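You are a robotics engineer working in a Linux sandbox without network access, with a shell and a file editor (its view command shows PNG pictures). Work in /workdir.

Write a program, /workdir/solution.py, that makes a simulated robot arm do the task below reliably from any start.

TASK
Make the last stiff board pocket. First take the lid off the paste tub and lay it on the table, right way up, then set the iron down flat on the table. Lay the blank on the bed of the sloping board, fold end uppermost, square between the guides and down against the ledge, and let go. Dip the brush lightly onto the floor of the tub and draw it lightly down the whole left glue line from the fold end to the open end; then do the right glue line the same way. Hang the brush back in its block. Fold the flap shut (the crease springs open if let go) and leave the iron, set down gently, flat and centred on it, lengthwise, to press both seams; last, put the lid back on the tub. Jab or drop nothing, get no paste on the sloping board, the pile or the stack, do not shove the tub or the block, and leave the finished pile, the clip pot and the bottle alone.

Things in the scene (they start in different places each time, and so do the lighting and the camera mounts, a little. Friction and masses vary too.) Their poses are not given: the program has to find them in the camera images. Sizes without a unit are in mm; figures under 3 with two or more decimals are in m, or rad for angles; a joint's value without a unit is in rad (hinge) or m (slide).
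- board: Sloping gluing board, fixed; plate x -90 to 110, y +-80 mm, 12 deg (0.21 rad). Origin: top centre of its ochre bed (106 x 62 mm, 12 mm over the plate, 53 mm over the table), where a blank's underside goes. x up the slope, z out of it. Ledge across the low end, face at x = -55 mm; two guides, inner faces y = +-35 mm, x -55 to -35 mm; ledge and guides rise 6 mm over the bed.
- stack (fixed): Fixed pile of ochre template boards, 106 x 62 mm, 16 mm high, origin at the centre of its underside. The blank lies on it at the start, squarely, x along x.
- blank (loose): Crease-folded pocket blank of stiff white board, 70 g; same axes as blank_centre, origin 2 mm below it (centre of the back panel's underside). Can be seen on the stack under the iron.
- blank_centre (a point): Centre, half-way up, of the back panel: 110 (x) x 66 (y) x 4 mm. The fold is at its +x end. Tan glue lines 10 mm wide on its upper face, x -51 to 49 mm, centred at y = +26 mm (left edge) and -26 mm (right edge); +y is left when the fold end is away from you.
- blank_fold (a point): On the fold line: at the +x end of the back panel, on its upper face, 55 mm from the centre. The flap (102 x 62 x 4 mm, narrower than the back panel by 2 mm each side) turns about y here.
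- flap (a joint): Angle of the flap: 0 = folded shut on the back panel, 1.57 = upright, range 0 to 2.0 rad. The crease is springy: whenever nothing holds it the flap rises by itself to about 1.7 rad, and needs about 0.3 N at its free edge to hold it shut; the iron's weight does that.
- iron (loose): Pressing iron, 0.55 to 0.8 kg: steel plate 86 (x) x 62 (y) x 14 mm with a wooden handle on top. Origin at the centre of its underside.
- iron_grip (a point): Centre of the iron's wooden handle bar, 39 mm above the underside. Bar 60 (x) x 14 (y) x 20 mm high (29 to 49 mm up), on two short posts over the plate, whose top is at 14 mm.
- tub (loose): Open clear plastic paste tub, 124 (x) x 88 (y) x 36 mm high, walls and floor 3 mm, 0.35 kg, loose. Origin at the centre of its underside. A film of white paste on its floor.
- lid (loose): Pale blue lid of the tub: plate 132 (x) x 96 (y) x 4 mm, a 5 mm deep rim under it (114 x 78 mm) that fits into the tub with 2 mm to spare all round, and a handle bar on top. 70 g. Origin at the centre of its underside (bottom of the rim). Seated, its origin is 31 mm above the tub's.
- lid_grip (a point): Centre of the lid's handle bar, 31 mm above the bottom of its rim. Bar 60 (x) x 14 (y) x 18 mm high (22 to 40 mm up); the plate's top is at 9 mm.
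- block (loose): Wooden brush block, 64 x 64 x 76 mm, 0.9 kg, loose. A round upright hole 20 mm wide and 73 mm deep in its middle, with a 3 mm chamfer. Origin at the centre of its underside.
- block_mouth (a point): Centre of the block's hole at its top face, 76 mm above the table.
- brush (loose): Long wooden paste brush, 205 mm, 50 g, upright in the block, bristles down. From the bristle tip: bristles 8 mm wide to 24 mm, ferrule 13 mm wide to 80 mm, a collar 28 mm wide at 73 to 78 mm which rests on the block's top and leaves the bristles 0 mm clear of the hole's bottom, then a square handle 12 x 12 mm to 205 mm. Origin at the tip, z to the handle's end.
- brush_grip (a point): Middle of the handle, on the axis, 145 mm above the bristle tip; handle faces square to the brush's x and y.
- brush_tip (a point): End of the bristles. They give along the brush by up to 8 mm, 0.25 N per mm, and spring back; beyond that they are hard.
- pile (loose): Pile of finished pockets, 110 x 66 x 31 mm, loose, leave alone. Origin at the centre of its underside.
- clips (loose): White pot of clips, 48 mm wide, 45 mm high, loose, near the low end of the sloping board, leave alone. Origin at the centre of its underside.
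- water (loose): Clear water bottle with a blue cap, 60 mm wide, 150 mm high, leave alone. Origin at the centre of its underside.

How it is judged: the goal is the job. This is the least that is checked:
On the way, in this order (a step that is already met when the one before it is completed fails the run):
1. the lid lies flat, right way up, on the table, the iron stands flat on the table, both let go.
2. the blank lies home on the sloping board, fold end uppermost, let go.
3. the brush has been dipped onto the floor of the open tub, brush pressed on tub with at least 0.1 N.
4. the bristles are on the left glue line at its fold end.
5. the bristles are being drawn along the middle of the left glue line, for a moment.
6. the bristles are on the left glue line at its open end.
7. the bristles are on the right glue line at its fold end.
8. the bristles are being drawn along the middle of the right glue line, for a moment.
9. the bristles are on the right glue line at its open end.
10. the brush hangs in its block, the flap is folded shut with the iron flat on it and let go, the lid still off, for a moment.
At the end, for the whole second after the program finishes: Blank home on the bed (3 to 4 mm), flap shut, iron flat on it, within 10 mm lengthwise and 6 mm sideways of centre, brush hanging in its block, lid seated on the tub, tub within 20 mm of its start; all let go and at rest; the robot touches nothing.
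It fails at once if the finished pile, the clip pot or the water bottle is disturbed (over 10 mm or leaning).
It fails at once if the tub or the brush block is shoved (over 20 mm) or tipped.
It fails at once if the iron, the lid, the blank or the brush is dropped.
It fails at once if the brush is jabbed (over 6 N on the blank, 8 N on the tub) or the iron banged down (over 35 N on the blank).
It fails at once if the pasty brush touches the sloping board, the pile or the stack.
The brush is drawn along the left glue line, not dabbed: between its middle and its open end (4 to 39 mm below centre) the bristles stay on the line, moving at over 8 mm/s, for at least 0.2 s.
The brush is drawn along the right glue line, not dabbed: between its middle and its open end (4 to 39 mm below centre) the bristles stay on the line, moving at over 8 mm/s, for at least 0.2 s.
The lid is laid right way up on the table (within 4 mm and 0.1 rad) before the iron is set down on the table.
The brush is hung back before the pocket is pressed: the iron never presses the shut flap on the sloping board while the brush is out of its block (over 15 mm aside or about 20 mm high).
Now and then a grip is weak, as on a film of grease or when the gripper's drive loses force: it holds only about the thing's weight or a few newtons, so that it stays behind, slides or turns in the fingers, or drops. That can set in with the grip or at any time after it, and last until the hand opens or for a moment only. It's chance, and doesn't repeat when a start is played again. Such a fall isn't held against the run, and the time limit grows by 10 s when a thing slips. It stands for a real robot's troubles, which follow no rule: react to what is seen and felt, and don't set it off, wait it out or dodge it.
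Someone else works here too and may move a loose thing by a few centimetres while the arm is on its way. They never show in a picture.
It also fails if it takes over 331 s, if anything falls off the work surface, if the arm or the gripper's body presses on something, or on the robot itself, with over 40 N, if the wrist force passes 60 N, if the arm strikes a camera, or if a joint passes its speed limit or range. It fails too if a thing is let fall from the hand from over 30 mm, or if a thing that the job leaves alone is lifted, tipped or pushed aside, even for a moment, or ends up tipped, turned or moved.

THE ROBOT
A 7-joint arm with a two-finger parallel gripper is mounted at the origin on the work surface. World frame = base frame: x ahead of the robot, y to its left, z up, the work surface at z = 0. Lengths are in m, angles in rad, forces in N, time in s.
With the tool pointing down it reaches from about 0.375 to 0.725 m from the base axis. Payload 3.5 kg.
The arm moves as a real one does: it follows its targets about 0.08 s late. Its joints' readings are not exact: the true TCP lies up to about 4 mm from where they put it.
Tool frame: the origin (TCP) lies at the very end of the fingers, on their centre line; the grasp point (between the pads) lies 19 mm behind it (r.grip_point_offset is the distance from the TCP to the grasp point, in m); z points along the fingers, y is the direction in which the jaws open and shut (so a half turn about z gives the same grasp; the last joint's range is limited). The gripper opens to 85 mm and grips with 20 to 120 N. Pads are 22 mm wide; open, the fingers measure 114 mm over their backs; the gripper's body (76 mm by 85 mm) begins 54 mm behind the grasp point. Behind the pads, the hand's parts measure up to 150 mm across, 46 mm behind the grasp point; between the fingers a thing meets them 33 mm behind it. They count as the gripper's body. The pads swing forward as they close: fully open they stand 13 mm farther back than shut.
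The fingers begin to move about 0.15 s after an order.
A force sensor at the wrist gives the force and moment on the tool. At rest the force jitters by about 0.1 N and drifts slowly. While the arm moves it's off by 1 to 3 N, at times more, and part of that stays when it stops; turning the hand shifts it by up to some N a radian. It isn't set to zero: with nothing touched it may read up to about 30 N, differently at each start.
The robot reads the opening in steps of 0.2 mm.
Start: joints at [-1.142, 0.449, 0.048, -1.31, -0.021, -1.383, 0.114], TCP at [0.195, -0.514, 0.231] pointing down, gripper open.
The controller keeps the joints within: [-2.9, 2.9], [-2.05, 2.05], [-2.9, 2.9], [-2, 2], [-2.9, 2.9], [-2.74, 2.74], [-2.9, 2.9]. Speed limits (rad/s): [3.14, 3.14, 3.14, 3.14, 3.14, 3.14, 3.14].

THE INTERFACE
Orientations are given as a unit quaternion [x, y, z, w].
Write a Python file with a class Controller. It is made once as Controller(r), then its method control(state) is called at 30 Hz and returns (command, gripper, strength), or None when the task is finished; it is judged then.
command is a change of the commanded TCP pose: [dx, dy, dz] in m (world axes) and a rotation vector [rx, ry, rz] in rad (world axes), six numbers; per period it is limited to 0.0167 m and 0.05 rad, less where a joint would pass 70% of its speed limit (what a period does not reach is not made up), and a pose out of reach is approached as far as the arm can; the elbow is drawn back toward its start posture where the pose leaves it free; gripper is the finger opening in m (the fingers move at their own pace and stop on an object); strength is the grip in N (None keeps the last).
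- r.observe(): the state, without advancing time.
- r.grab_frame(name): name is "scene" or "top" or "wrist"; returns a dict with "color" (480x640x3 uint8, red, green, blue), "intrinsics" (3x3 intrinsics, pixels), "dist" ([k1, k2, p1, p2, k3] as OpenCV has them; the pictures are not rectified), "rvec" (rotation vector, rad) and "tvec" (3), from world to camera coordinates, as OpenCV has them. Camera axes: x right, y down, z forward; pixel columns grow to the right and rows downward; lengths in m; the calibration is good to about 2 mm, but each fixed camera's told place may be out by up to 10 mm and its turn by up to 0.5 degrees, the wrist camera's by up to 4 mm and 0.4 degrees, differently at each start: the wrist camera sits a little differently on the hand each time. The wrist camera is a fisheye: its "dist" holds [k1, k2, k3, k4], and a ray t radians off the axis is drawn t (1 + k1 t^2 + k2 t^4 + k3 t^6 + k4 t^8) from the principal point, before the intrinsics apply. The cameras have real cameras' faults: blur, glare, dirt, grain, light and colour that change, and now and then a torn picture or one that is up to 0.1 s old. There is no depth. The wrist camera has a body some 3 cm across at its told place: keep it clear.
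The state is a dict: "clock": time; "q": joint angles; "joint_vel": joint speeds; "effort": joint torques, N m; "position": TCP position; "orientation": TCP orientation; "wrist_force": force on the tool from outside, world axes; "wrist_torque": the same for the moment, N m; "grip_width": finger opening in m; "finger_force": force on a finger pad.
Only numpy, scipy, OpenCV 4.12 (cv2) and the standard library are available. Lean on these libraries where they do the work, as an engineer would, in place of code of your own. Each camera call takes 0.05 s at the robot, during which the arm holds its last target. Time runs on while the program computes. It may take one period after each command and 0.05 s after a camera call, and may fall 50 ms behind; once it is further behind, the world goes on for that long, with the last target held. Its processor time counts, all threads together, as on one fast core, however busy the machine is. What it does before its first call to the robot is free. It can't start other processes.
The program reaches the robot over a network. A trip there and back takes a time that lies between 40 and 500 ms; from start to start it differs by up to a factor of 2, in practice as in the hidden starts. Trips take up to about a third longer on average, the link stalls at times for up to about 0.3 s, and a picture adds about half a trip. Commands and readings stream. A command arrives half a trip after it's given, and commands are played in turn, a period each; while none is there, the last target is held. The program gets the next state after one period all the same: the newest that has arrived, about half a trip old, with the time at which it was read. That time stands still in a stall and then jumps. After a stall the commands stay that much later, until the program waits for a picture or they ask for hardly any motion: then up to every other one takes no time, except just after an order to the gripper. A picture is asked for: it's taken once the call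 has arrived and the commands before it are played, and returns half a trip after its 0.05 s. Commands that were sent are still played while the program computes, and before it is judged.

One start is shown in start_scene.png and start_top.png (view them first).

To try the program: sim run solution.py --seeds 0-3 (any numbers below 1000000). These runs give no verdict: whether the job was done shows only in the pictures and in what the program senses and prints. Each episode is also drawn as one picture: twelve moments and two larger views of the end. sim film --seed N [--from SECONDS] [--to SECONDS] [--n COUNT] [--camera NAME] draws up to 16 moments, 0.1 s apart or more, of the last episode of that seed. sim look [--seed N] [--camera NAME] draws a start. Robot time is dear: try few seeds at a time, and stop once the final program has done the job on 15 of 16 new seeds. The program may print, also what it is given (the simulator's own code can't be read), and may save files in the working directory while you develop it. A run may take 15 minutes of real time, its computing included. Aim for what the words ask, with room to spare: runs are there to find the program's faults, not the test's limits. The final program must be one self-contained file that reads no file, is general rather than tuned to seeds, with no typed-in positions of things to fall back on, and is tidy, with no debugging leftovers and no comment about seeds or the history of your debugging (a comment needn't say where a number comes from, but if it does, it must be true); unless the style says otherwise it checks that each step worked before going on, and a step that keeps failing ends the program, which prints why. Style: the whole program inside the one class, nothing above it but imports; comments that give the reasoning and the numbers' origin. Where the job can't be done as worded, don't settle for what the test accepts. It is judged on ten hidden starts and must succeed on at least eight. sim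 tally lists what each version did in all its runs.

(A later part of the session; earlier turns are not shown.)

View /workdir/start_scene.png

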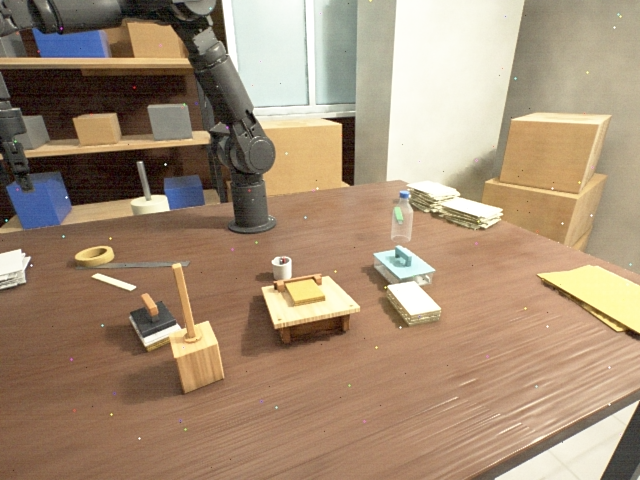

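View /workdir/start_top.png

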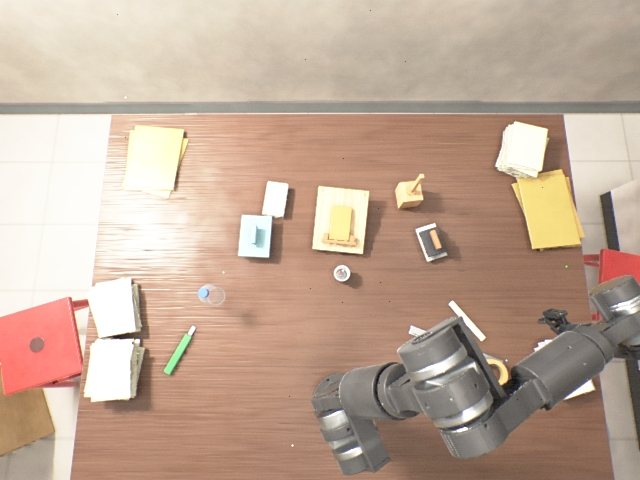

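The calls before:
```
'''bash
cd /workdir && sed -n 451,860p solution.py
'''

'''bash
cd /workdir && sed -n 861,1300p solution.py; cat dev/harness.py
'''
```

```text
        self.where[self.held] = self.hand() @ self.in_hand
        self.lost, self.held = self.held, None
        raise self.Retry(reason)

    def pause(self, seconds):
        for _ in range(round(seconds * self.RATE)):
            yield from self.send(self.target)

    def settle(self):
        """Wait until the readings, which come late, show the hand at rest."""
        yield from self.pause(self.lag)
        seen = []
        for _ in range(self.RATE):
            clock, position = self.state["clock"], self.hand()[:3, 3]
            seen.append((clock, position))
            before = [p for t, p in seen if t < clock - 0.2]
            if before and np.linalg.norm(position - before[-1]) < 0.0003:
                break
            yield from self.send(self.target)

    def follow(self, path, seconds):
        """Run along path(0 to 1), starting and ending at rest."""
        for u in np.linspace(0, 1, int(seconds * self.RATE) + 2)[1:]:
            yield from self.send(path(u * u * (3 - 2 * u)))

    def line(self, A, B, bend=np.zeros(3)):
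        """Path from pose A to pose B, its middle moved aside by bend."""
        turn = self.gap(A, B)[3:]

        def path(s):
            return self.shifted(A @ self.nudge(np.r_[0, 0, 0, s * turn]),
                                s * (B[:3, 3] - A[:3, 3]) + 4 * s * (1 - s) * bend)
        return path

    def move(self, T, speed=0.25, bend=np.zeros(3)):
        if self.overreach(T) > 0:
            raise self.Failure(f"the hand cannot reach {T[:3, 3].round(3)}")
        error = self.gap(self.target, T)
        length, angle = np.linalg.norm(error[:3]) + 2 * np.linalg.norm(bend), np.linalg.norm(error[3:])
        # The eased profile peaks at 1.5 times its mean speed and accelerates by 6 length / time^2,
        # kept to 0.7 m/s^2.
        seconds = max(1.5 * length / speed, 1.5 * angle / 0.9, np.sqrt(6 * length / 0.7))
        yield from self.follow(self.line(self.target, T, bend), seconds)

    def rise(self, by, speed=0.1):
        """Go straight up, less far where the arm would run out of reach."""
        while self.overreach(self.shifted(self.target, by * self.UP)) > 0 and by > 0.005:
            by -= 0.005
        yield from self.move(self.shifted(self.target, by * self.UP), speed)

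    def obstacles(self):
        """Name, centre, radius and top of each thing that is not in the hand."""
        found = [(name, T[:2, 3], self.BULK[name][0], T[2, 3] + self.BULK[name][1])
                 for name, T in self.where.items() if name != self.held]
        if not self.flap_shut() and self.held != "blank":
            edge = self.where["blank"] @ [0.065, 0, 0.106, 1]
            found.append(("flap", edge[:2], 0.035, edge[2]))
        return found

    def travel(self, T):
        """Go to T on a level curve that passes round whatever is taller than the hand or its load,
        and does not carry a load over the things that must be left alone."""
        height = max(self.target[2, 3], T[2, 3])
        if not self.held and np.linalg.norm(T[:2, 3] - self.target[:2, 3]) > 0.06:
            height = max(self.CRUISE, T[2, 3])
        if height > self.target[2, 3] + 0.002:
            yield from self.rise(height - self.target[2, 3], 0.2)
        goal = self.at_height(T, height)
        while self.overreach(goal) > 0 and goal[2, 3] > T[2, 3] + 0.005:
            goal = self.shifted(goal, -0.005 * self.UP)
        # Lowest point and radius of fingers, knuckles and camera, in the tool frame.
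        body = [((0, 0, 0), 0.05), ((0, 0, -0.045), 0.08), ((0.068, 0.014, -0.12), 0.03)]
        if self.held:
            body.append((self.in_hand[:3, 3], self.BULK[self.held][0]))
        if self.held == "blank":
            body.append(((self.in_hand @ [0.06, 0, 0, 1])[:3], 0.04))
        s = np.linspace(0, 1, 21)
        poses = np.array([self.line(self.target, goal)(u) for u in s])

        def cost(bend):
            bent = poses.copy()
            bent[:, :3, 3] += np.outer(4 * s * (1 - s), bend)
            total = np.linalg.norm(np.diff(bent[:, :3, 3], axis=0), axis=1).sum()
            total += 20 * sum(map(self.overreach, bent))
            for point, radius in body:
                track = bent @ [*point, 1]
                for name, centre, size, top in obstacles:
                    # 40 mm to spare, since someone may have moved the thing.
                    depth = np.maximum(radius + size + 0.04 - np.linalg.norm(track[:, :2] - centre, axis=1), 0)
                    total += 100 * np.sum(depth ** 2 * (track[:, 2] < top + 0.012))
                    if self.held and name in ("pile", "clips", "water"):
                        total += 3 * np.sum(depth ** 2)
            return total

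        obstacles = self.obstacles()
        way = goal[:3, 3] - self.target[:3, 3]
        bend = min((k * np.cross(self.UP, way) for k in np.linspace(-0.4, 0.4, 17)), key=cost)
        yield from self.move(goal, 0.25 if self.held else 0.35, bend)
        if goal[2, 3] > T[2, 3]:
            yield from self.move(T)

    def feel(self, direction, travel, limit, overrun=0.001):
        """Creep along direction until the wrist feels limit newtons, or for the whole travel.

        The speed is such that the hand runs on by overrun before the late readings stop it; the
        arm gives about 8 N a millimetre. It then returns to where the touch was felt. Gives the
        distance to that place, or None if nothing was felt.
        """
        yield from self.settle()
        zero, start, origin = self.force(8), self.target, self.hand()[:3, 3]
        speed, sent, felt = overrun / self.lag, 0.0, None
        self.steer = direction
        for _ in range(round((1.5 * travel / speed + 2) * self.RATE)):
            gone = (self.hand()[:3, 3] - origin) @ direction
            if (zero - self.force(3)) @ direction > limit:
                felt = gone
                break
            if gone > travel:
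                break
            # If the link stalls or the arm sticks, the command waits for the readings.
            sent = max(sent, min(sent + speed / self.RATE, gone + overrun + 0.0012, travel + 0.001))
            yield from self.send(self.shifted(start, sent * direction))
        self.steer = None
        if felt is not None:
            yield from self.move(self.shifted(start, felt * direction))
        return felt

    def set_fingers(self, opening):
        """Order an opening and wait until it is reached or the fingers have stopped on something."""
        self.opening = opening
        widths, start = [], self.state["grip_width"]
        for _ in range(3 * self.RATE):
            yield from self.send(self.target)
            width, clock = self.state["grip_width"], self.state["clock"]
            widths.append((clock, width))
            still = [t for t, w in widths if abs(w - width) < 0.0004]
            if abs(width - opening) < 0.001 or (abs(width - start) > 0.002 and clock - still[0] > 0.25):
                break

    # ------------------------------------------------------------------- looking

    def look(self, camera="wrist"):
        # The arm runs 0.08 s late and a picture may be 0.1 s old.
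        yield from self.pause(0.35)
        asked = self.state["clock"]
        frame = self.r.grab_frame(camera)
        self.state = self.r.observe()
        # A picture takes about as long as a command takes to show in the readings.
        self.trips.append(self.state["clock"] - asked)
        self.lag = float(np.clip(np.median(self.trips) + 0.05, 0.3, 1.0))
        # All commands have been played by now, so what the arm did not reach can be written off;
        # by half only if it is small enough to be friction.
        error = self.gap(self.target, self.hand())
        self.target = self.target @ self.nudge(error * (0.5 if np.linalg.norm(error[:3]) < 0.002 else 1))
        if self.held:
            self.where[self.held] = self.hand() @ self.in_hand
        return self.make_view(frame, camera == "wrist", self.hand(), self.state["grip_width"])

    def flap_shut(self):
        x, y, z = self.gap(self.where["blank"], self.where["iron"])[:3]
        return abs(x) < 0.06 and abs(y) < 0.045 and -0.002 < z < 0.03

    def model(self, name):
        if name == "blank" and self.flap_shut():
            return self.models["shut blank"]
        if name == "brush" and self.held == "brush":
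            return self.models["held brush"]
        return self.models[name]

    def around(self, name, T):
        """The posed models near T that may hide the named thing or show behind it."""
        return [(self.models["paste"] if other == "tub" and name == "brush" else self.model(other), P)
                for other, P in self.where.items()
                if other not in (name, self.lost) and np.linalg.norm(P[:2, 3] - T[:2, 3]) < 0.17]

    def fit(self, view, name, T, sigma=RESTING, **options):
        return self.refine(view, self.model(name), T, sigma, self.around(name, T), **options)

    def riders(self, name):
        """What goes along when the named thing is moved."""
        def near(other, distance):
            return other not in (self.held, self.lost) and np.linalg.norm(
                self.gap(self.where[name], self.where[other])[:2]) < distance

        if name == "iron" and self.flap_shut() and near("stack", 0.02):
            return ["blank"]
        return [other for other in {"lid": ["tub"], "block": ["brush"]}.get(name, []) if near(other, 0.012)]

    def spot(self, view, name, half=0.06, turn=0.4):
        """Search for a resting thing near where it was and fit it. Gives how far it has moved, or
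        None if it does not show."""
        was, riders = dict(self.where), self.riders(name)
        pattern = "iron on blank" if "blank" in riders else "back panel" if name == "blank" else name
        guess, fits = was[name], []
        askew = name == self.lost and guess[2, 2] < np.cos(0.025)

        def put(T):
            for other in [name, *riders]:
                self.where[other] = T @ np.linalg.inv(guess) @ was[other]

        matches = self.search(view, self.models[pattern], guess, half, np.arange(-turn, turn + 0.01, 0.08),
                              support=guess)
        for T in [guess, *matches[:3]]:
            put(T)
            fits.append(self.fit(view, name, T, self.ASKEW if askew else self.RESTING))
        T, quality = max(fits, key=lambda fit: fit[1])
        if quality < self.GOOD_FIT:
            self.where = was
            return None
        # Tilts of under 0.025 rad are errors of the fit, and would pile up from look to look.
        put(self.pose(*T[:3, 3], self.heading(T)) if T[2, 2] > np.cos(0.025) else T)
        return np.linalg.norm(T[:3, 3] - guess[:3, 3])

    def calibrate_wrist(self):
        """Find how the camera sits on the hand from where the pads show, at three openings."""
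        shifts = []
        for opening in (0.06, 0.04, 0.025):
            self.opening = opening
            yield from self.pause(0.35)
            view = yield from self.look()
            parts = view.fingers[0][0]
            view.fingers = [(parts[2:], view.hand)]
            T, quality = self.refine(view, parts[:2], view.hand, [0.003] * 3 + [0.001] * 3 + [0.3],
                                     self.around("pads", view.hand), radii=(12, 8, 5, 3, 2.5))
            if quality > 0.55:
                shifts.append(view.camera[:3, :3].T @ (view.hand[:3, 3] - T[:3, 3]))
        yield from self.set_fingers(self.OPEN)
        if not shifts:
            raise self.Retry("the pads do not show in the wrist camera")
        self.mount_error = self.mount_error @ self.pose(*np.median(shifts, axis=0))

    def survey(self):
        view = self.top_view = yield from self.look("top")
        half_turn, taken = np.arange(-1.5, 1.6, 0.1), []
        heights = {"board": 0.053, "lid": 0.031, "iron": 0.024}
        # The most distinct things first; the place of each is closed to the rest.
        for name, turns in (("board", np.arange(-0.6, 0.61, 0.06)), ("lid", half_turn), ("pile", half_turn),
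                            ("block", np.arange(-0.75, 0.8, 0.15)), ("iron", half_turn),
                            ("clips", [0]), ("water", [0])):
            # The search covers all of the table that the arm can work on.
            middle = self.pose(0.52, 0, heights.get(name, 0), pitch=-self.SLOPE * (name == "board"))
            self.where[name] = self.search(view, self.models["iron on blank" if name == "iron" else name],
                                           middle, (0.27, 0.5), turns, 0.004, taken)[0]
            taken.append((self.where[name][:2, 3], self.BULK[name][0] + 0.01))
        for name, carrier, z in (("blank", "iron", -0.008), ("stack", "iron", -0.024),
                                 ("tub", "lid", -0.031), ("brush", "block", 0.003)):
            self.where[name] = self.where[carrier] @ self.pose(z=z)

        board = self.where["board"]
        over_board = self.pose(*board[:2, 3], 0.15, self.heading(board)) @ self.POINT_DOWN
        yield from self.travel(over_board @ self.pose(-0.05, 0, -0.12))
        view = yield from self.look()
        for name in ("board", "lid", "pile", "block", "iron"):
            if self.spot(view, name) is None and self.spot(view, name, half=0.15, turn=0.8) is None:
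                raise self.Retry(f"the {name} does not show")
        self.where["stack"] = self.where["blank"] @ self.pose(z=-0.016)
        yield from self.move(over_board)
        yield from self.calibrate_wrist()
        view = yield from self.look()
        board = self.pose(*self.where["board"][:2, 3], 0.053, self.heading(self.where["board"]), -self.SLOPE)
        board, quality = self.fit(view, "board", board, (0.01, 0.01, 0.004, 0.004, 0.004, 0.05, 0.3),
                                  radii=(12, 8, 5, 3, 2.5, 2.5))
        if quality < self.GOOD_FIT:
            raise self.Retry("the board does not show")
        self.where["board"], self.level = board, board[2, 3] - 0.053
        heights.update(blank=0.016, brush=0.003)
        for name in set(self.where) - {"board"}:
            T = self.where[name]
            self.where[name] = self.pose(*T[:2, 3], self.level + heights.get(name, 0), self.heading(T))

    def seek(self, name):
        """Look for a thing that fell from the hand, on every surface that it may have landed on."""
        last = self.where[name]
        heading = self.heading(last)
        above = self.pose(*last[:2, 3], 0.2, heading) @ self.pose(-0.03) @ self.POINT_DOWN
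        yield from self.travel(above)
        view = yield from self.look()
        supports = [self.pose(z=self.level)]
        surfaces = {"lid": {"tub": (0.031,)}, "iron": {"blank": (0.008,), "board": (-0.012,)},
                    "blank": {"stack": (0.016,), "board": (-0.012, 0.0)}}[name]
        supports += [self.where[other] @ self.pose(z=z) for other, heights in surfaces.items() for z in heights
                     if np.linalg.norm(self.where[other][:2, 3] - last[:2, 3]) < 0.2]
        fits = []
        for support in supports:
            x, y = self.gap(support, last)[:2]
            guess = support @ self.pose(x, y, 0, heading - self.heading(support))
            matches = self.search(view, self.models["back panel" if name == "blank" else name], guess, 0.12,
                                  np.arange(-0.9, 0.91, 0.09), support=support)
            for T in matches[:3]:
                parts, context = self.models[name], self.around(name, T)
                flat, quality = self.refine(view, parts, T, self.RESTING, context)
                fits.append((quality, flat))
                # It can lie askew only on or against something, and a freer fit must earn its freedom.
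                if self.room(name, T[:2, 3]) < 0:
                    askew, quality = self.refine(view, parts, T, self.ASKEW, context, (14, 10, 8, 5, 3, 2.5, 2.5))
                    fits.append((quality - 0.12, askew))
        quality, T = max(fits, key=lambda fit: fit[0])
        if quality < self.GOOD_FIT:
            raise self.Retry(f"the {name} is not to be seen")
        self.where[name] = T

    # ------------------------------------------------------------------ handling

    def facing_out(self, T, period):
        """T turned by a multiple of its symmetry so that its x points away from the robot."""
        aside = self.heading(T) - np.arctan2(T[1, 3], T[0, 3])
        return T @ self.pose(yaw=self.wrap(aside, period) - aside)

    def grip_pose(self, name, T):
        if name == "brush":
            # The palm is 33 mm behind the grasp point, so the handle is gripped 23 mm below its end.
            # The hand leans back so that the arm can lift the brush out of a far block.
            return T @ self.pose(z=0.182, pitch=-0.15) @ self.pose(z=-self.GRASP_POINT) @ self.POINT_DOWN
        # The finger tips stay 7 mm over the plates of lid and iron, and pass the blank's underside
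        # by 5 mm, where it overhangs the stack and the bed.
        z = {"lid": 0.016, "iron": 0.021, "blank": -0.005 - self.setback(0.066)}[name]
        return T @ self.pose(z=z) @ self.POINT_DOWN

    def hover(self, name):
        T = self.where[name]
        return self.shifted(self.grip_pose(name, T), self.GRIPS[name][2] * T[:3, 2])

    def hanging(self):
        """The brush's pose when it hangs squarely in the middle of its block."""
        return self.facing_out(self.where["block"], np.pi / 2) @ self.pose(z=0.003)

    def see_hanging(self, view):
        """Fit the brush in its block. Gives whether it shows; in the hand's shadow it may not."""
        T, quality = self.fit(view, "brush", self.hanging(), self.HANGING)
        self.where["brush"] = T if quality > 0.55 else self.hanging()
        return quality > 0.55

    def find(self, name):
        """Hover over a thing and measure it, and again if it was not where it had been."""
        if name == self.lost and name != "brush":
            yield from self.seek(name)
        if name == "brush":
            self.where[name] = self.hanging()
        subject = "block" if name == "brush" else name
        for _ in range(self.TRIES):
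            yield from self.travel(self.hover(name))
            view = yield from self.look()
            moved = self.spot(view, subject)
            if moved is None:
                moved = self.spot(view, subject, half=0.11, turn=0.8)
            if moved is None:
                continue
            if name == "brush":
                self.where[name] = self.hanging()
            if moved < 0.012:
                break
        else:
            self.lost = name
            raise self.Retry(f"the {name} is not where it should be")
        if name == "brush":
            self.see_hanging(view)
        if "blank" in self.riders(name):
            self.where["blank"], _ = self.fit(view, "blank", self.where["blank"])
            self.where["stack"] = self.where["blank"] @ self.pose(z=-0.016)
        self.lost = None

    def grip(self, name):
        """Take hold of a thing that has just been found."""
        width, self.strength, _ = self.GRIPS[name]
        T = self.where[name]
        grip = self.grip_pose(name, T)
        yield from self.move(self.shifted(grip, 0.035 * T[:3, 2]))
        if name == "blank":
            yield from self.reach_down(grip)
        else:
            yield from self.move(grip, 0.08)
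        # Someone may have moved it while the hand came down.
        view = yield from self.look()
        subject = "block" if name == "brush" else name
        seen, quality = self.fit(view, subject, self.where[subject], self.CLOSE)
        if quality < 0.25 or np.linalg.norm(self.gap(self.where[subject], seen)[:3]) > 0.005:
            raise self.Retry(f"the {name} is not between the fingers")
        if quality > 0.55:
            T = self.shifted(T, seen[:3, 3] - self.where[subject][:3, 3])
        yield from self.set_fingers(0.0)
        if abs(self.state["grip_width"] - width) > 0.005:
            raise self.Retry(f"the fingers stopped at {1000 * self.state['grip_width']:.0f} mm on the {name}")
        if self.grip_is_weak():
            raise self.Retry(f"the grip on the {name} is weak")
        self.held, self.held_width, self.brush_moved = name, self.state["grip_width"], False
        # The pads centre the thing and turn it square to them.
        x, _, z, _, pitch, _ = self.gap(self.hand() @ self.POINT_DOWN, T)
        self.in_hand = self.POINT_DOWN @ self.pose(x, 0, z, pitch=pitch)

    def reach_down(self, grip):
        """Lower the open fingers beside the blank, which may lie on something wider than itself."""
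        down = grip[:3, 2]
        self.opening = 0.08
        yield from self.move(self.shifted(grip, -0.006 * down), 0.08)
        if (yield from self.feel(down, 0.006, 2.0, 0.0015)) is not None:
            # The pads swing forward as they close.
            yield from self.move(self.shifted(self.target, (self.setback(0.066) - self.setback(0.08) - 0.0005) * down))

    def grip_is_weak(self):
        return self.state["finger_force"] < 0.4 * self.strength

    def measure_hold(self, view):
        """The held thing's pose in the hand, or None if it does not show clearly.

        Of the brush only the collar shows, and only against white. That tells that it has moved, but
        not a slide from a swing, so the slide is left to be found by touch.
        """
        name = self.held
        sigma = (0.002, 0.002, 0.0005, 0.002, 0.002, 0.002, 1.0) if name == "brush" else self.HELD
        expected = view.hand @ self.in_hand
```

```text
        T, quality = self.fit(view, name, expected, sigma)
        moved = self.has_slipped(np.linalg.inv(view.hand) @ T)
        if quality < 0.6 or moved:
            # Between flat pads a thing can only swing and slide: try those.
            def support(P):
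                edges = self.edges(view, self.model(name), P, context)
                if not len(edges.local):
                    return 0.0
                offset, weight, _ = self.match_edges(view, edges, P, 4)
                return np.sum(weight * np.exp(-(offset / 3) ** 2))

            context = self.around(name, T)
            pivot = view.hand @ self.pose(z=-self.GRASP_POINT)
            slides, step = ([0.0], 0.01) if name == "brush" else (np.arange(-0.008, 0.025, 0.008), 0.06)
            guesses = [pivot @ self.pose(pitch=swing) @ self.pose(z=self.GRASP_POINT + slide) @ self.in_hand
                       for swing in np.arange(-0.6, 0.61, step) for slide in slides]
            best = sorted(guesses, key=support)[-len(slides):]
            other, better = max((self.fit(view, name, P, sigma) for P in best), key=lambda fit: fit[1])
            if better > (quality - 0.1 if moved else max(0.6, quality + 0.2)):
                T, quality = other, better
        return np.linalg.inv(view.hand) @ T if quality > self.GOOD_FIT else None

    def has_slipped(self, in_hand):
        shift, swing = {"lid": (0.005, 0.05), "iron": (0.007, 0.08),
                        "blank": (0.004, 0.05), "brush": (0.003, 0.02)}[self.held]
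        change = self.gap(self.in_hand, in_hand)
        return np.linalg.norm(change[:3]) > shift or abs(change[4]) > swing

    def check_hold(self):
        """Look at the held thing; a weak grip, or one in which it has moved, ends the try."""
        view = yield from self.look()
        name, in_hand = self.held, self.measure_hold(view)
        # The dark iron may not show in a poor picture; it cannot go unnoticed by the fingers.
        slipped = name != "iron" if in_hand is None else self.has_slipped(in_hand)
        # Lid and blank show sharply enough to improve on what was known at the grip.
        if in_hand is not None and (slipped or name in ("lid", "blank")):
            self.in_hand = in_hand
            self.where[name] = view.hand @ in_hand
        # A small slip of the others is simply allowed for.
        if slipped and (name == "brush" or in_hand is None or abs(self.gap(self.POINT_DOWN, in_hand)[4]) > 0.12):
            self.brush_moved = name == "brush"
            raise self.Retry(f"the {name} has moved in the fingers")
        if self.grip_is_weak():
            raise self.Retry(f"the grip on the {name} is weak")
        return view

    def holding_at(self, T):
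        """The hand's pose that puts the held thing at T."""
        return T @ np.linalg.inv(self.in_hand)

    def lift_clear(self):
        """Lift the held thing off what it was taken from."""
        name, T = self.held, self.where[self.held]
        # The flap follows the iron up until it stands upright. The brush has 73 mm in its hole, and
        # may slide down by 42 mm before it leaves the pads.
        by = {"lid": 0.03, "iron": 0.115 if self.flap_shut() else 0.03, "blank": 0.035, "brush": 0.118}[name]
        if name == "blank":
            by = max(by, self.level + 0.085 - T[2, 3])
        yield from self.move(self.shifted(self.target, 0.012 * T[:3, 2]), 0.05)
        yield from self.settle()
        if self.grip_is_weak():
            yield from self.feel(-T[:3, 2], 0.012, 2.0, 0.0015)
            self.lose(f"the grip on the {name} is weak")
        yield from self.rise(by - 0.012)

    def let_go(self):
        """Open the hand and rise to where the camera sees the thing. Gives that view."""
        name, self.held = self.held, None
        self.where[name] = self.hand() @ self.in_hand
        yield from self.set_fingers(self.OPEN)
        yield from self.move(self.shifted(self.target, self.GRIPS[name][2] * self.where[name][:3, 2]), 0.15)
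        return (yield from self.look())

    def room(self, name, places):
        """Space between a thing laid at each of places (or the open hand round it) and all else."""
        radius = self.BULK[name][0]
        return np.min([np.linalg.norm(places - centre, axis=-1) - size - max(radius, 0.08 * (top > 0.06))
                       for other, centre, size, top in self.obstacles() if other != name], axis=0)

    def free_place(self, name):
        """The nearest place on the table, within easy reach, that is clear of all that was found
        and looked bare from the top camera."""
        cell, corner, shape = 0.005, np.array([0.1, -0.7]), (140, 280)
        plan = self.plan_view(self.top_view, self.top_view.image, corner, cell, shape, 0.0)
        steps = cv2.morphologyEx(cv2.GaussianBlur(plan, (0, 0), 1.2), cv2.MORPH_GRADIENT, np.ones((3, 3)))
        size = 2 * round((self.BULK[name][0] + 0.015) / cell) + 1
        clutter = cv2.dilate(steps.max(2), cv2.getStructuringElement(cv2.MORPH_ELLIPSE, (size, size)))
        places = corner + cell * np.dstack(np.meshgrid(*map(np.arange, shape)))
        reach = np.linalg.norm(places, axis=2)
        # Grain and shadows stay under 20 grey levels; each level more costs as much as 5 mm of way.
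        cost = np.linalg.norm(places - self.where[name][:2, 3], axis=2) + 0.005 * np.maximum(clutter - 20, 0)
        cost[(reach < 0.46) | (reach > 0.67) | (self.room(name, places) < 0.025)] = np.inf
        if not np.isfinite(cost.min()):
            raise self.Failure(f"there is no free place for the {name}")
        return self.pose(*places.reshape(-1, 2)[cost.argmin()], self.level, self.heading(self.where[name]))

    def set_on_table(self):
        """Carry the held thing to a free place and set it down. Gives the view afterwards."""
        place = self.free_place(self.held)
        yield from self.travel(self.holding_at(place @ self.pose(z=0.03)))
        view = yield from self.look()
        in_hand = self.measure_hold(view)
        if in_hand is not None and self.has_slipped(in_hand):
            self.in_hand = in_hand
        # The finger tips stand out below a blank and are the first to touch.
        start = 0.03 if in_hand is None else 0.012 if self.held == "blank" else 0.007
        yield from self.move(self.holding_at(place @ self.pose(z=start)), 0.08)
        yield from self.feel(-self.UP, start + 0.006, 2.0)
        return (yield from self.let_go())

    def recover(self):
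        """After a try that went wrong: put down what is still held, and open the hand."""
        self.steer = None
        if self.held:
            yield from self.settle()
            name = self.held
            if name == "brush":
                yield from self.hang_brush()
                return
            self.where[name] = self.hand() @ self.in_hand
            yield from self.rise(max(0.01, self.level + 0.085 - self.where[name][2, 3]))
            yield from self.set_on_table()
            self.lost = name
        elif self.lost or self.opening < self.OPEN:
            yield from self.settle()
            yield from self.set_fingers(self.OPEN)
            yield from self.rise(0.05)

    # ---------------------------------------------------------------------- task

    def lies_aside(self, name):
        T = self.where[name]
        return abs(T[2, 3] - self.level) < 0.005 and T[2, 2] > np.cos(0.06) and self.room(name, T[:2, 3]) > 0

    def lay_aside(self, name):
        yield from self.find(name)
        if self.lies_aside(name):
            return
        yield from self.grip(name)
        yield from self.lift_clear()
        if name == "lid":
            yield from self.check_hold()
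        view = yield from self.set_on_table()
        if self.spot(view, name, half=0.02, turn=0.16) is None or not self.lies_aside(name):
            self.lost = name
            raise self.Retry(f"the {name} does not lie flat on the table")

    def measure_blank(self, view):
        """Fit board and blank in one view. Gives whether the blank lies home."""
        board, quality = self.fit(view, "board", self.where["board"], self.FIXED)
        if quality < self.GOOD_FIT:
            board = self.where["board"]
        blank, quality = self.fit(view, "blank", board, self.CLOSE)
        x, y, z, _, _, yaw = self.gap(board, blank)
        self.where["board"], self.where["blank"] = board, board @ self.pose(x, y, 0, yaw)
        return quality > self.GOOD_FIT and x < 0.0025 and abs(y) < 0.0028 and abs(z) < 0.003 and abs(yaw) < 0.04

    def lay_blank(self):
        yield from self.find("blank")
        yield from self.grip("blank")
        yield from self.lift_clear()
        yield from self.check_hold()
        home = self.where["board"]
        yield from self.travel(self.holding_at(home @ self.pose(0.003, 0, 0.03)))
        view = yield from self.check_hold()
        # The flap hides the board's ends, so only its sideways place can be brought up to date.
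        seen, quality = self.fit(view, "board", home, (0.0001, 0.002, 0.001, 0.002, 0.0001, 0.002, 0.3),
                                 radii=(4, 3, 2.5))
        if quality > self.GOOD_FIT:
            home = seen
        # Down between the guides (6 mm high) 3 mm short of the ledge, then along to the ledge.
        normal = home[:3, 2]
        yield from self.move(self.holding_at(home @ self.pose(0.003, 0, 0.01)), 0.08)
        felt = yield from self.feel(-normal, 0.014, 1.5)
        if felt is not None and felt < 0.006:
            yield from self.move(self.shifted(self.target, 0.02 * normal), 0.05)
            raise self.Retry("the blank caught on a guide")
        yield from self.move(self.shifted(self.target, 0.0015 * normal))
        yield from self.feel(-home[:3, 0], 0.006, 1.2, 0.0007)
        yield from self.move(self.shifted(self.target, -0.0012 * normal))
        view = yield from self.let_go()
        if not self.measure_blank(view):
            self.lost = "blank"
            raise self.Retry("the blank does not lie home")

    def brush_at(self, tip, heading, lean=0.0):
        """Hand pose with the brush's tip at a point, its handle leaning toward the robot."""
        return self.holding_at(self.pose(*tip[:3], heading, -lean))

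    def touch_with_brush(self, normal, gap):
        """From gap over a surface, press the bristles in by about half of their 8 mm.

        They give 0.25 N a millimetre, so 0.6 N is felt 2.4 mm in. Gives how far the hand went until
        the tip touched, and in all.
        """
        felt = yield from self.feel(-normal, gap + 0.008, 0.6, 0.0014 if gap < 0.01 else 0.003)
        if felt is None:
            yield from self.move(self.shifted(self.target, 0.012 * normal), 0.05)
            self.brush_moved = True
            raise self.Retry("the bristles met nothing")
        yield from self.move(self.shifted(self.target, -0.0017 * normal))
        return felt - 0.0024, felt + 0.0017

    def lift_brush(self, normal):
        """Lift the bristles off, and check by the force that goes away that they were pressed."""
        yield from self.settle()
        pressed = self.force(8)
        yield from self.move(self.shifted(self.target, 0.012 * normal), 0.03)
        yield from self.settle()
        if (pressed - self.force(8)) @ normal < 0.3:
            self.brush_moved = True
            raise self.Retry("the bristles were not pressed on")

    def over_tub(self, height):
        """Hand pose with the brush upright over the tub's floor. 10 mm short of the middle, the
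        collar shows against the paste."""
        return self.brush_at(self.at_height(self.where["tub"], self.level + 0.003 + height) @ [-0.01, 0, 0, 1],
                             self.heading(self.where["board"]))

    def bring_brush_to_tub(self):
        """A look on the way finds the tub, so that the collar then has the paste behind it."""
        yield from self.travel(self.at_height(self.over_tub(0.06), max(self.over_tub(0.08)[2, 3], self.target[2, 3])))
        view = yield from self.look()
        if self.spot(view, "tub") is None and self.spot(view, "tub", half=0.11) is None:
            raise self.Retry("the open tub does not show")
        yield from self.move(self.over_tub(0.05))

    def dip(self):
        yield from self.bring_brush_to_tub()
        yield from self.check_hold()
        yield from self.move(self.over_tub(0.008), 0.08)
        yield from self.touch_with_brush(self.UP, 0.008)
        yield from self.lift_brush(self.UP)
        yield from self.rise(0.085)

    def check_over_blank(self):
        """Check the brush where its collar shows against the blank, and measure the board afresh:
        the hand is far higher than when it laid the blank."""
        board = self.where["board"]
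        yield from self.travel(self.brush_at(board @ [-0.01, 0, 0.03, 1], self.heading(board), 0.15))
        self.follow_board((yield from self.check_hold()))

    def follow_board(self, view):
        board = self.where["board"]
        seen, quality = self.fit(view, "board", board, self.FIXED)
        if quality > self.GOOD_FIT:
            self.where["board"], self.where["blank"] = seen, seen @ np.linalg.inv(board) @ self.where["blank"]

    def draw_line(self, y):
        """Draw the brush down the glue line at y. The line runs from x = 49 to -51 mm and the
        bristles are 8 mm wide; they stop 5 mm short of the ledge.

        At the fold the brush leans away from the flap, to clear it with its collar. It
        straightens on the way down, or the arm would fold too tightly at the open end.
        """
        blank = self.where["blank"]
        heading, normal = self.heading(blank), blank[:3, 2]

        def stroke(s, z):
            return self.brush_at(blank @ [0.045 - 0.091 * s, y, 0.004 + z, 1], heading, 0.28 - 0.2 * s)

        yield from self.move(stroke(0, 0.018))
        yield from self.move(stroke(0, 0.006), 0.05)
        _, gone = yield from self.touch_with_brush(normal, 0.006)
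        yield from self.pause(0.3)
        self.steer = blank[:3, 0]
        yield from self.follow(lambda s: stroke(s, 0.006 - gone), 3.2)
        self.steer = None
        yield from self.lift_brush(normal)

    def paste(self):
        yield from self.find("brush")
        yield from self.grip("brush")
        yield from self.lift_clear()
        yield from self.settle()
        if self.grip_is_weak():
            raise self.Retry("the grip on the brush is weak")
        yield from self.dip()
        yield from self.check_over_blank()
        for y in (0.026, -0.026):
            yield from self.draw_line(y)
            yield from self.check_over_blank()

    def remeasure_brush(self):
        """Find how a brush that has moved sits in the fingers: its slide by touching the tub's floor,
        then its swing from where the collar shows."""
        yield from self.bring_brush_to_tub()
        for touch in (True, False):
            in_hand = self.measure_hold((yield from self.look()))
            if in_hand is not None:
                self.in_hand = in_hand
            if touch:
                yield from self.move(self.over_tub(0.05))
                touched, _ = yield from self.touch_with_brush(self.UP, 0.065)
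                self.in_hand = self.in_hand @ self.pose(z=touched - 0.05)
                yield from self.move(self.over_tub(0.05), 0.08)
        self.brush_moved = False

    def hang_brush(self):
        yield from self.rise(max(0.003, self.level + 0.105 - (self.target @ self.in_hand)[2, 3]))
        if self.brush_moved:
            yield from self.remeasure_brush()
            yield from self.rise(0.055)
        for _ in range(self.TRIES):
            yield from self.travel(self.holding_at(self.hanging() @ self.pose(z=0.095)))
            moved = self.spot((yield from self.look()), "block")
            if moved is not None and moved < 0.012:
                break
        else:
            raise self.Retry("the block does not show")
        # The mouth is 73 mm above the hanging tip. Should the tip miss it, the bristles' give covers
        # the overrun.
        yield from self.move(self.holding_at(self.hanging() @ self.pose(z=0.079)), 0.08)
        felt = yield from self.feel(-self.UP, 0.073, 1.3, 0.003)
        if felt is not None and felt < 0.058:
            yield from self.rise(felt + 0.015)
            self.brush_moved = True
            raise self.Retry("the brush caught on the way into its block")
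        if felt is None:
            felt = yield from self.feel(-self.UP, 0.012, 1.5)
        view = yield from self.let_go()
        self.spot(view, "block", half=0.012, turn=0.08)
        if not self.see_hanging(view) and felt is None:
            raise self.Retry("the brush does not hang in its block")

    def put_brush_away(self):
        if self.held:
            yield from self.hang_brush()
        else:
            # It has left the fingers, and may have dropped into its hole: if so, it can be gripped there.
            yield from self.find("brush")
            yield from self.grip("brush")
            yield from self.let_go()

    def check_blank(self):
        """After a mishap with the iron near the board: clear the iron away and see to the blank."""
        yield from self.lay_aside("iron")
        yield from self.travel(self.grip_pose("blank", self.where["board"] @ self.pose(z=0.07)))
        if not self.measure_blank((yield from self.look())):
            self.lost = "blank"
            yield from self.lay_blank()
        self.blank_at_risk = False

    def press(self):
        """Shut the flap with the iron's near bottom edge and leave the iron on it."""
        if self.blank_at_risk:
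            yield from self.check_blank()
        yield from self.find("iron")
        yield from self.grip("iron")
        yield from self.lift_clear()
        yield from self.check_hold()
        blank, self.blank_at_risk = self.where["blank"], True

        def folding(s):
            # The edge (43 mm from the iron's centre) circles the fold, from behind the open flap to
            # 17 mm over shut. It slides outward as it goes, so it drags the blank toward the ledge.
            angle, radius = 1.95 - 1.77 * s, 0.08 + 0.016 * s
            return self.holding_at(blank @ self.pose(0.098 - radius * np.cos(angle), 0, 0.008 + radius * np.sin(angle)))

        # Over the top of the flap (106 mm) and down behind it.
        behind = self.holding_at(blank @ self.pose(0.13, 0, 0.122))
        yield from self.travel(self.shifted(behind, -0.08 * self.pose(yaw=self.heading(blank))[:3, 0]))
        yield from self.move(behind)
        yield from self.move(folding(0))
        yield from self.follow(folding, 2.6)
        self.follow_board((yield from self.check_hold()))
        # Midway between the centres of the back panel and of the flap.
        goal = self.where["blank"] @ self.pose(0.002, 0, 0.008)
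        yield from self.move(self.holding_at(goal @ self.pose(z=0.007)), 0.03)
        yield from self.feel(-goal[:3, 2], 0.013, 3.0)
        view = yield from self.let_go()
        self.where["iron"], quality = self.fit(view, "iron", goal)
        offset = self.gap(goal, self.where["iron"])
        if quality < self.GOOD_FIT or np.any(np.abs(offset[[0, 1, 2, 5]]) > (0.006, 0.004, 0.005, 0.08)):
            self.lost = "iron"
            raise self.Retry("the iron does not lie centred on the flap")
        if not self.measure_blank(view):
            raise self.Retry("the blank has left its place")

    def close_tub(self):
        over_tub = self.grip_pose("lid", self.facing_out(self.where["tub"], np.pi) @ self.pose(z=0.08))
        yield from self.travel(over_tub)
        view = yield from self.look()
        if self.lost != "lid" and self.spot(view, "tub") is None:
            raise self.Retry("the open tub does not show")
        yield from self.find("lid")
        yield from self.grip("lid")
        yield from self.lift_clear()
        yield from self.rise(max(0.003, self.level + 0.06 - (self.target @ self.in_hand)[2, 3]))
        # The lid hides the tub from above, so the last look is from beside it.
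        tub = self.where["tub"]
        side = np.sign(self.gap(tub, self.where["lid"])[1])
        yield from self.travel(self.holding_at(tub @ self.pose(0, 0.125 * side, 0.06)))
        view = yield from self.check_hold()
        moved = self.spot(view, "tub")
        if moved is not None and moved < 0.004:
            self.where["tub"] = tub
        seat = self.at_height(self.where["tub"], self.level + 0.031)
        yield from self.move(self.holding_at(seat @ self.pose(z=0.025)))
        yield from self.move(self.holding_at(seat @ self.pose(z=0.009)), 0.08)
        yield from self.feel(-self.UP, 0.013, 1.5)
        view = yield from self.let_go()
        self.where["lid"], quality = self.fit(view, "lid", seat, (0.004, 0.004, 0.003, 0.03, 0.03, 0.03, 0.3))
        offset = self.gap(seat, self.where["lid"])
        # On the rim the lid would stand up to 5 mm higher, or tilt by 0.04 rad or more.
        if quality < self.GOOD_FIT or np.any(np.abs(offset[:5]) > (0.004, 0.004, 0.003, 0.025, 0.025)):
            self.lost = "lid"
            raise self.Retry("the lid is not seated")

    def attempt(self, what, step, *arguments):
        for count in range(self.TRIES):
            try:
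                if count:
                    yield from self.recover()
                yield from step(*arguments)
                self.say(f"done: {what}")
                return
            except self.Retry as reason:
                self.say(f"try {count + 1} to {what} failed: {reason}")
        raise self.Failure(f"could not {what} in {self.TRIES} tries")

    def make_pocket(self):
        yield from self.attempt("find the things", self.survey)
        yield from self.attempt("lay the lid on the table", self.lay_aside, "lid")
        yield from self.attempt("set the iron on the table", self.lay_aside, "iron")
        yield from self.attempt("lay the blank on the bed", self.lay_blank)
        yield from self.attempt("paste both lines", self.paste)
        yield from self.attempt("hang up the brush", self.put_brush_away)
        yield from self.attempt("press the pocket", self.press)
        yield from self.attempt("close the tub", self.close_tub)
        yield from self.rise(0.06, 0.2)
        yield from self.settle()


import pickle, os
np.set_printoptions(precision=2, suppress=True, linewidth=170)
Inner = Controller
def _show(T): return np.r_[T[:3,3]*1e3,Rotation.from_matrix(T[:3,:3]).as_euler('ZYX',degrees=True)].round(1)
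class Controller(Inner):
    out=None; nview=0
    def control(s, st):
        if s.out is None:
            tag='%d'%abs(round(st['wrist_force'][0]*1000)); print('TAG',tag)
            s.out=open(f'data/run_{tag}.pkl','wb'); s.txt=open(f'data/run_{tag}.txt','w')
        r=Inner.control(s,st)
        pickle.dump(('log',dict(st,cp=s.target[:3,3].copy(),w=s.opening)),s.out)
        if r is None: s.out.flush()
        return r
    def note(s,t):
        s.txt.write(f"{s.state['clock']:6.1f} {t}\n"); s.txt.flush()
    def say(s,t):
        Inner.say(s,t); s.note('>> '+t)
    def make_view(s,frame,wrist,hand=None,width=None):
        v=Inner.make_view(s,frame,wrist,hand,width); v.id=s.nview; s.nview+=1
        pickle.dump(('frame',dict(frame,id=v.id,wrist=wrist,hand=hand,width=width,mount=s.mount_error,st=s.state,where=dict(s.where),held=s.held,in_hand=s.in_hand,lost=s.lost,level=s.level)),s.out); s.out.flush()
        return v
    def nameof(s,parts):
        for k,m in s.models.items():
            if m is parts: return k
        return 'pads'
    def refine(s,view,parts,T,sigma,context=(),*a,**k):
        R,q=Inner.refine(s,view,parts,T,sigma,context,*a,**k); n=s.nameof(parts)
        pickle.dump(('fit',dict(id=view.id,name=n,T0=T,T=R,q=q,sigma=sigma,ctx=[(s.nameof(m),P) for m,P in context])),s.out)
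        s.note(f"  v{view.id} fit {n} q={q:.2f} {_show(R)} d={(s.gap(T,R)*1e3).round(1)}")
        return R,q
    def search(s,view,parts,T,*a,**k):
        R=Inner.search(s,view,parts,T,*a,**k); s.note(f"  v{view.id} search {s.nameof(parts)} {_show(R[0])}"); return R
    def feel(s,d,travel,limit,*a,**k):
        t=s.state['clock']; r=yield from Inner.feel(s,d,travel,limit,*a,**k)
        s.note(f"  feel {s.held} travel={travel*1e3:.1f} felt={r if r is None else round(r*1e3,2)} lag={s.lag:.2f} took {s.state['clock']-t:.1f}"); return r
    def follow(s,path,seconds):
        if s.held=='brush' and s.steer is not None:
            F=[];E=[]; B=s.where['blank']
            for c in Inner.follow(s,path,seconds):
                yield c; F.append(Inner.force(s,3)); E.append(s.gap(B,s.hand()@s.in_hand)[:3]*1e3)
            s.note(f"  stroke Fn {((np.array(F)-s.zero)@B[:3,2])[5::12]} y {np.array(E)[5::12,1]} z {np.array(E)[5::12,2]}")
        else: yield from Inner.follow(s,path,seconds)
    def touch_with_brush(s,*a):
        s.zero=None; return (yield from Inner.touch_with_brush(s,*a))
    zero=0
    def force(s,n):
        f=Inner.force(s,n)
        if n==8 and s.held=='brush': 
            s.note(f"  force {f}")
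            if s.zero is None: s.zero=f
        return f
```

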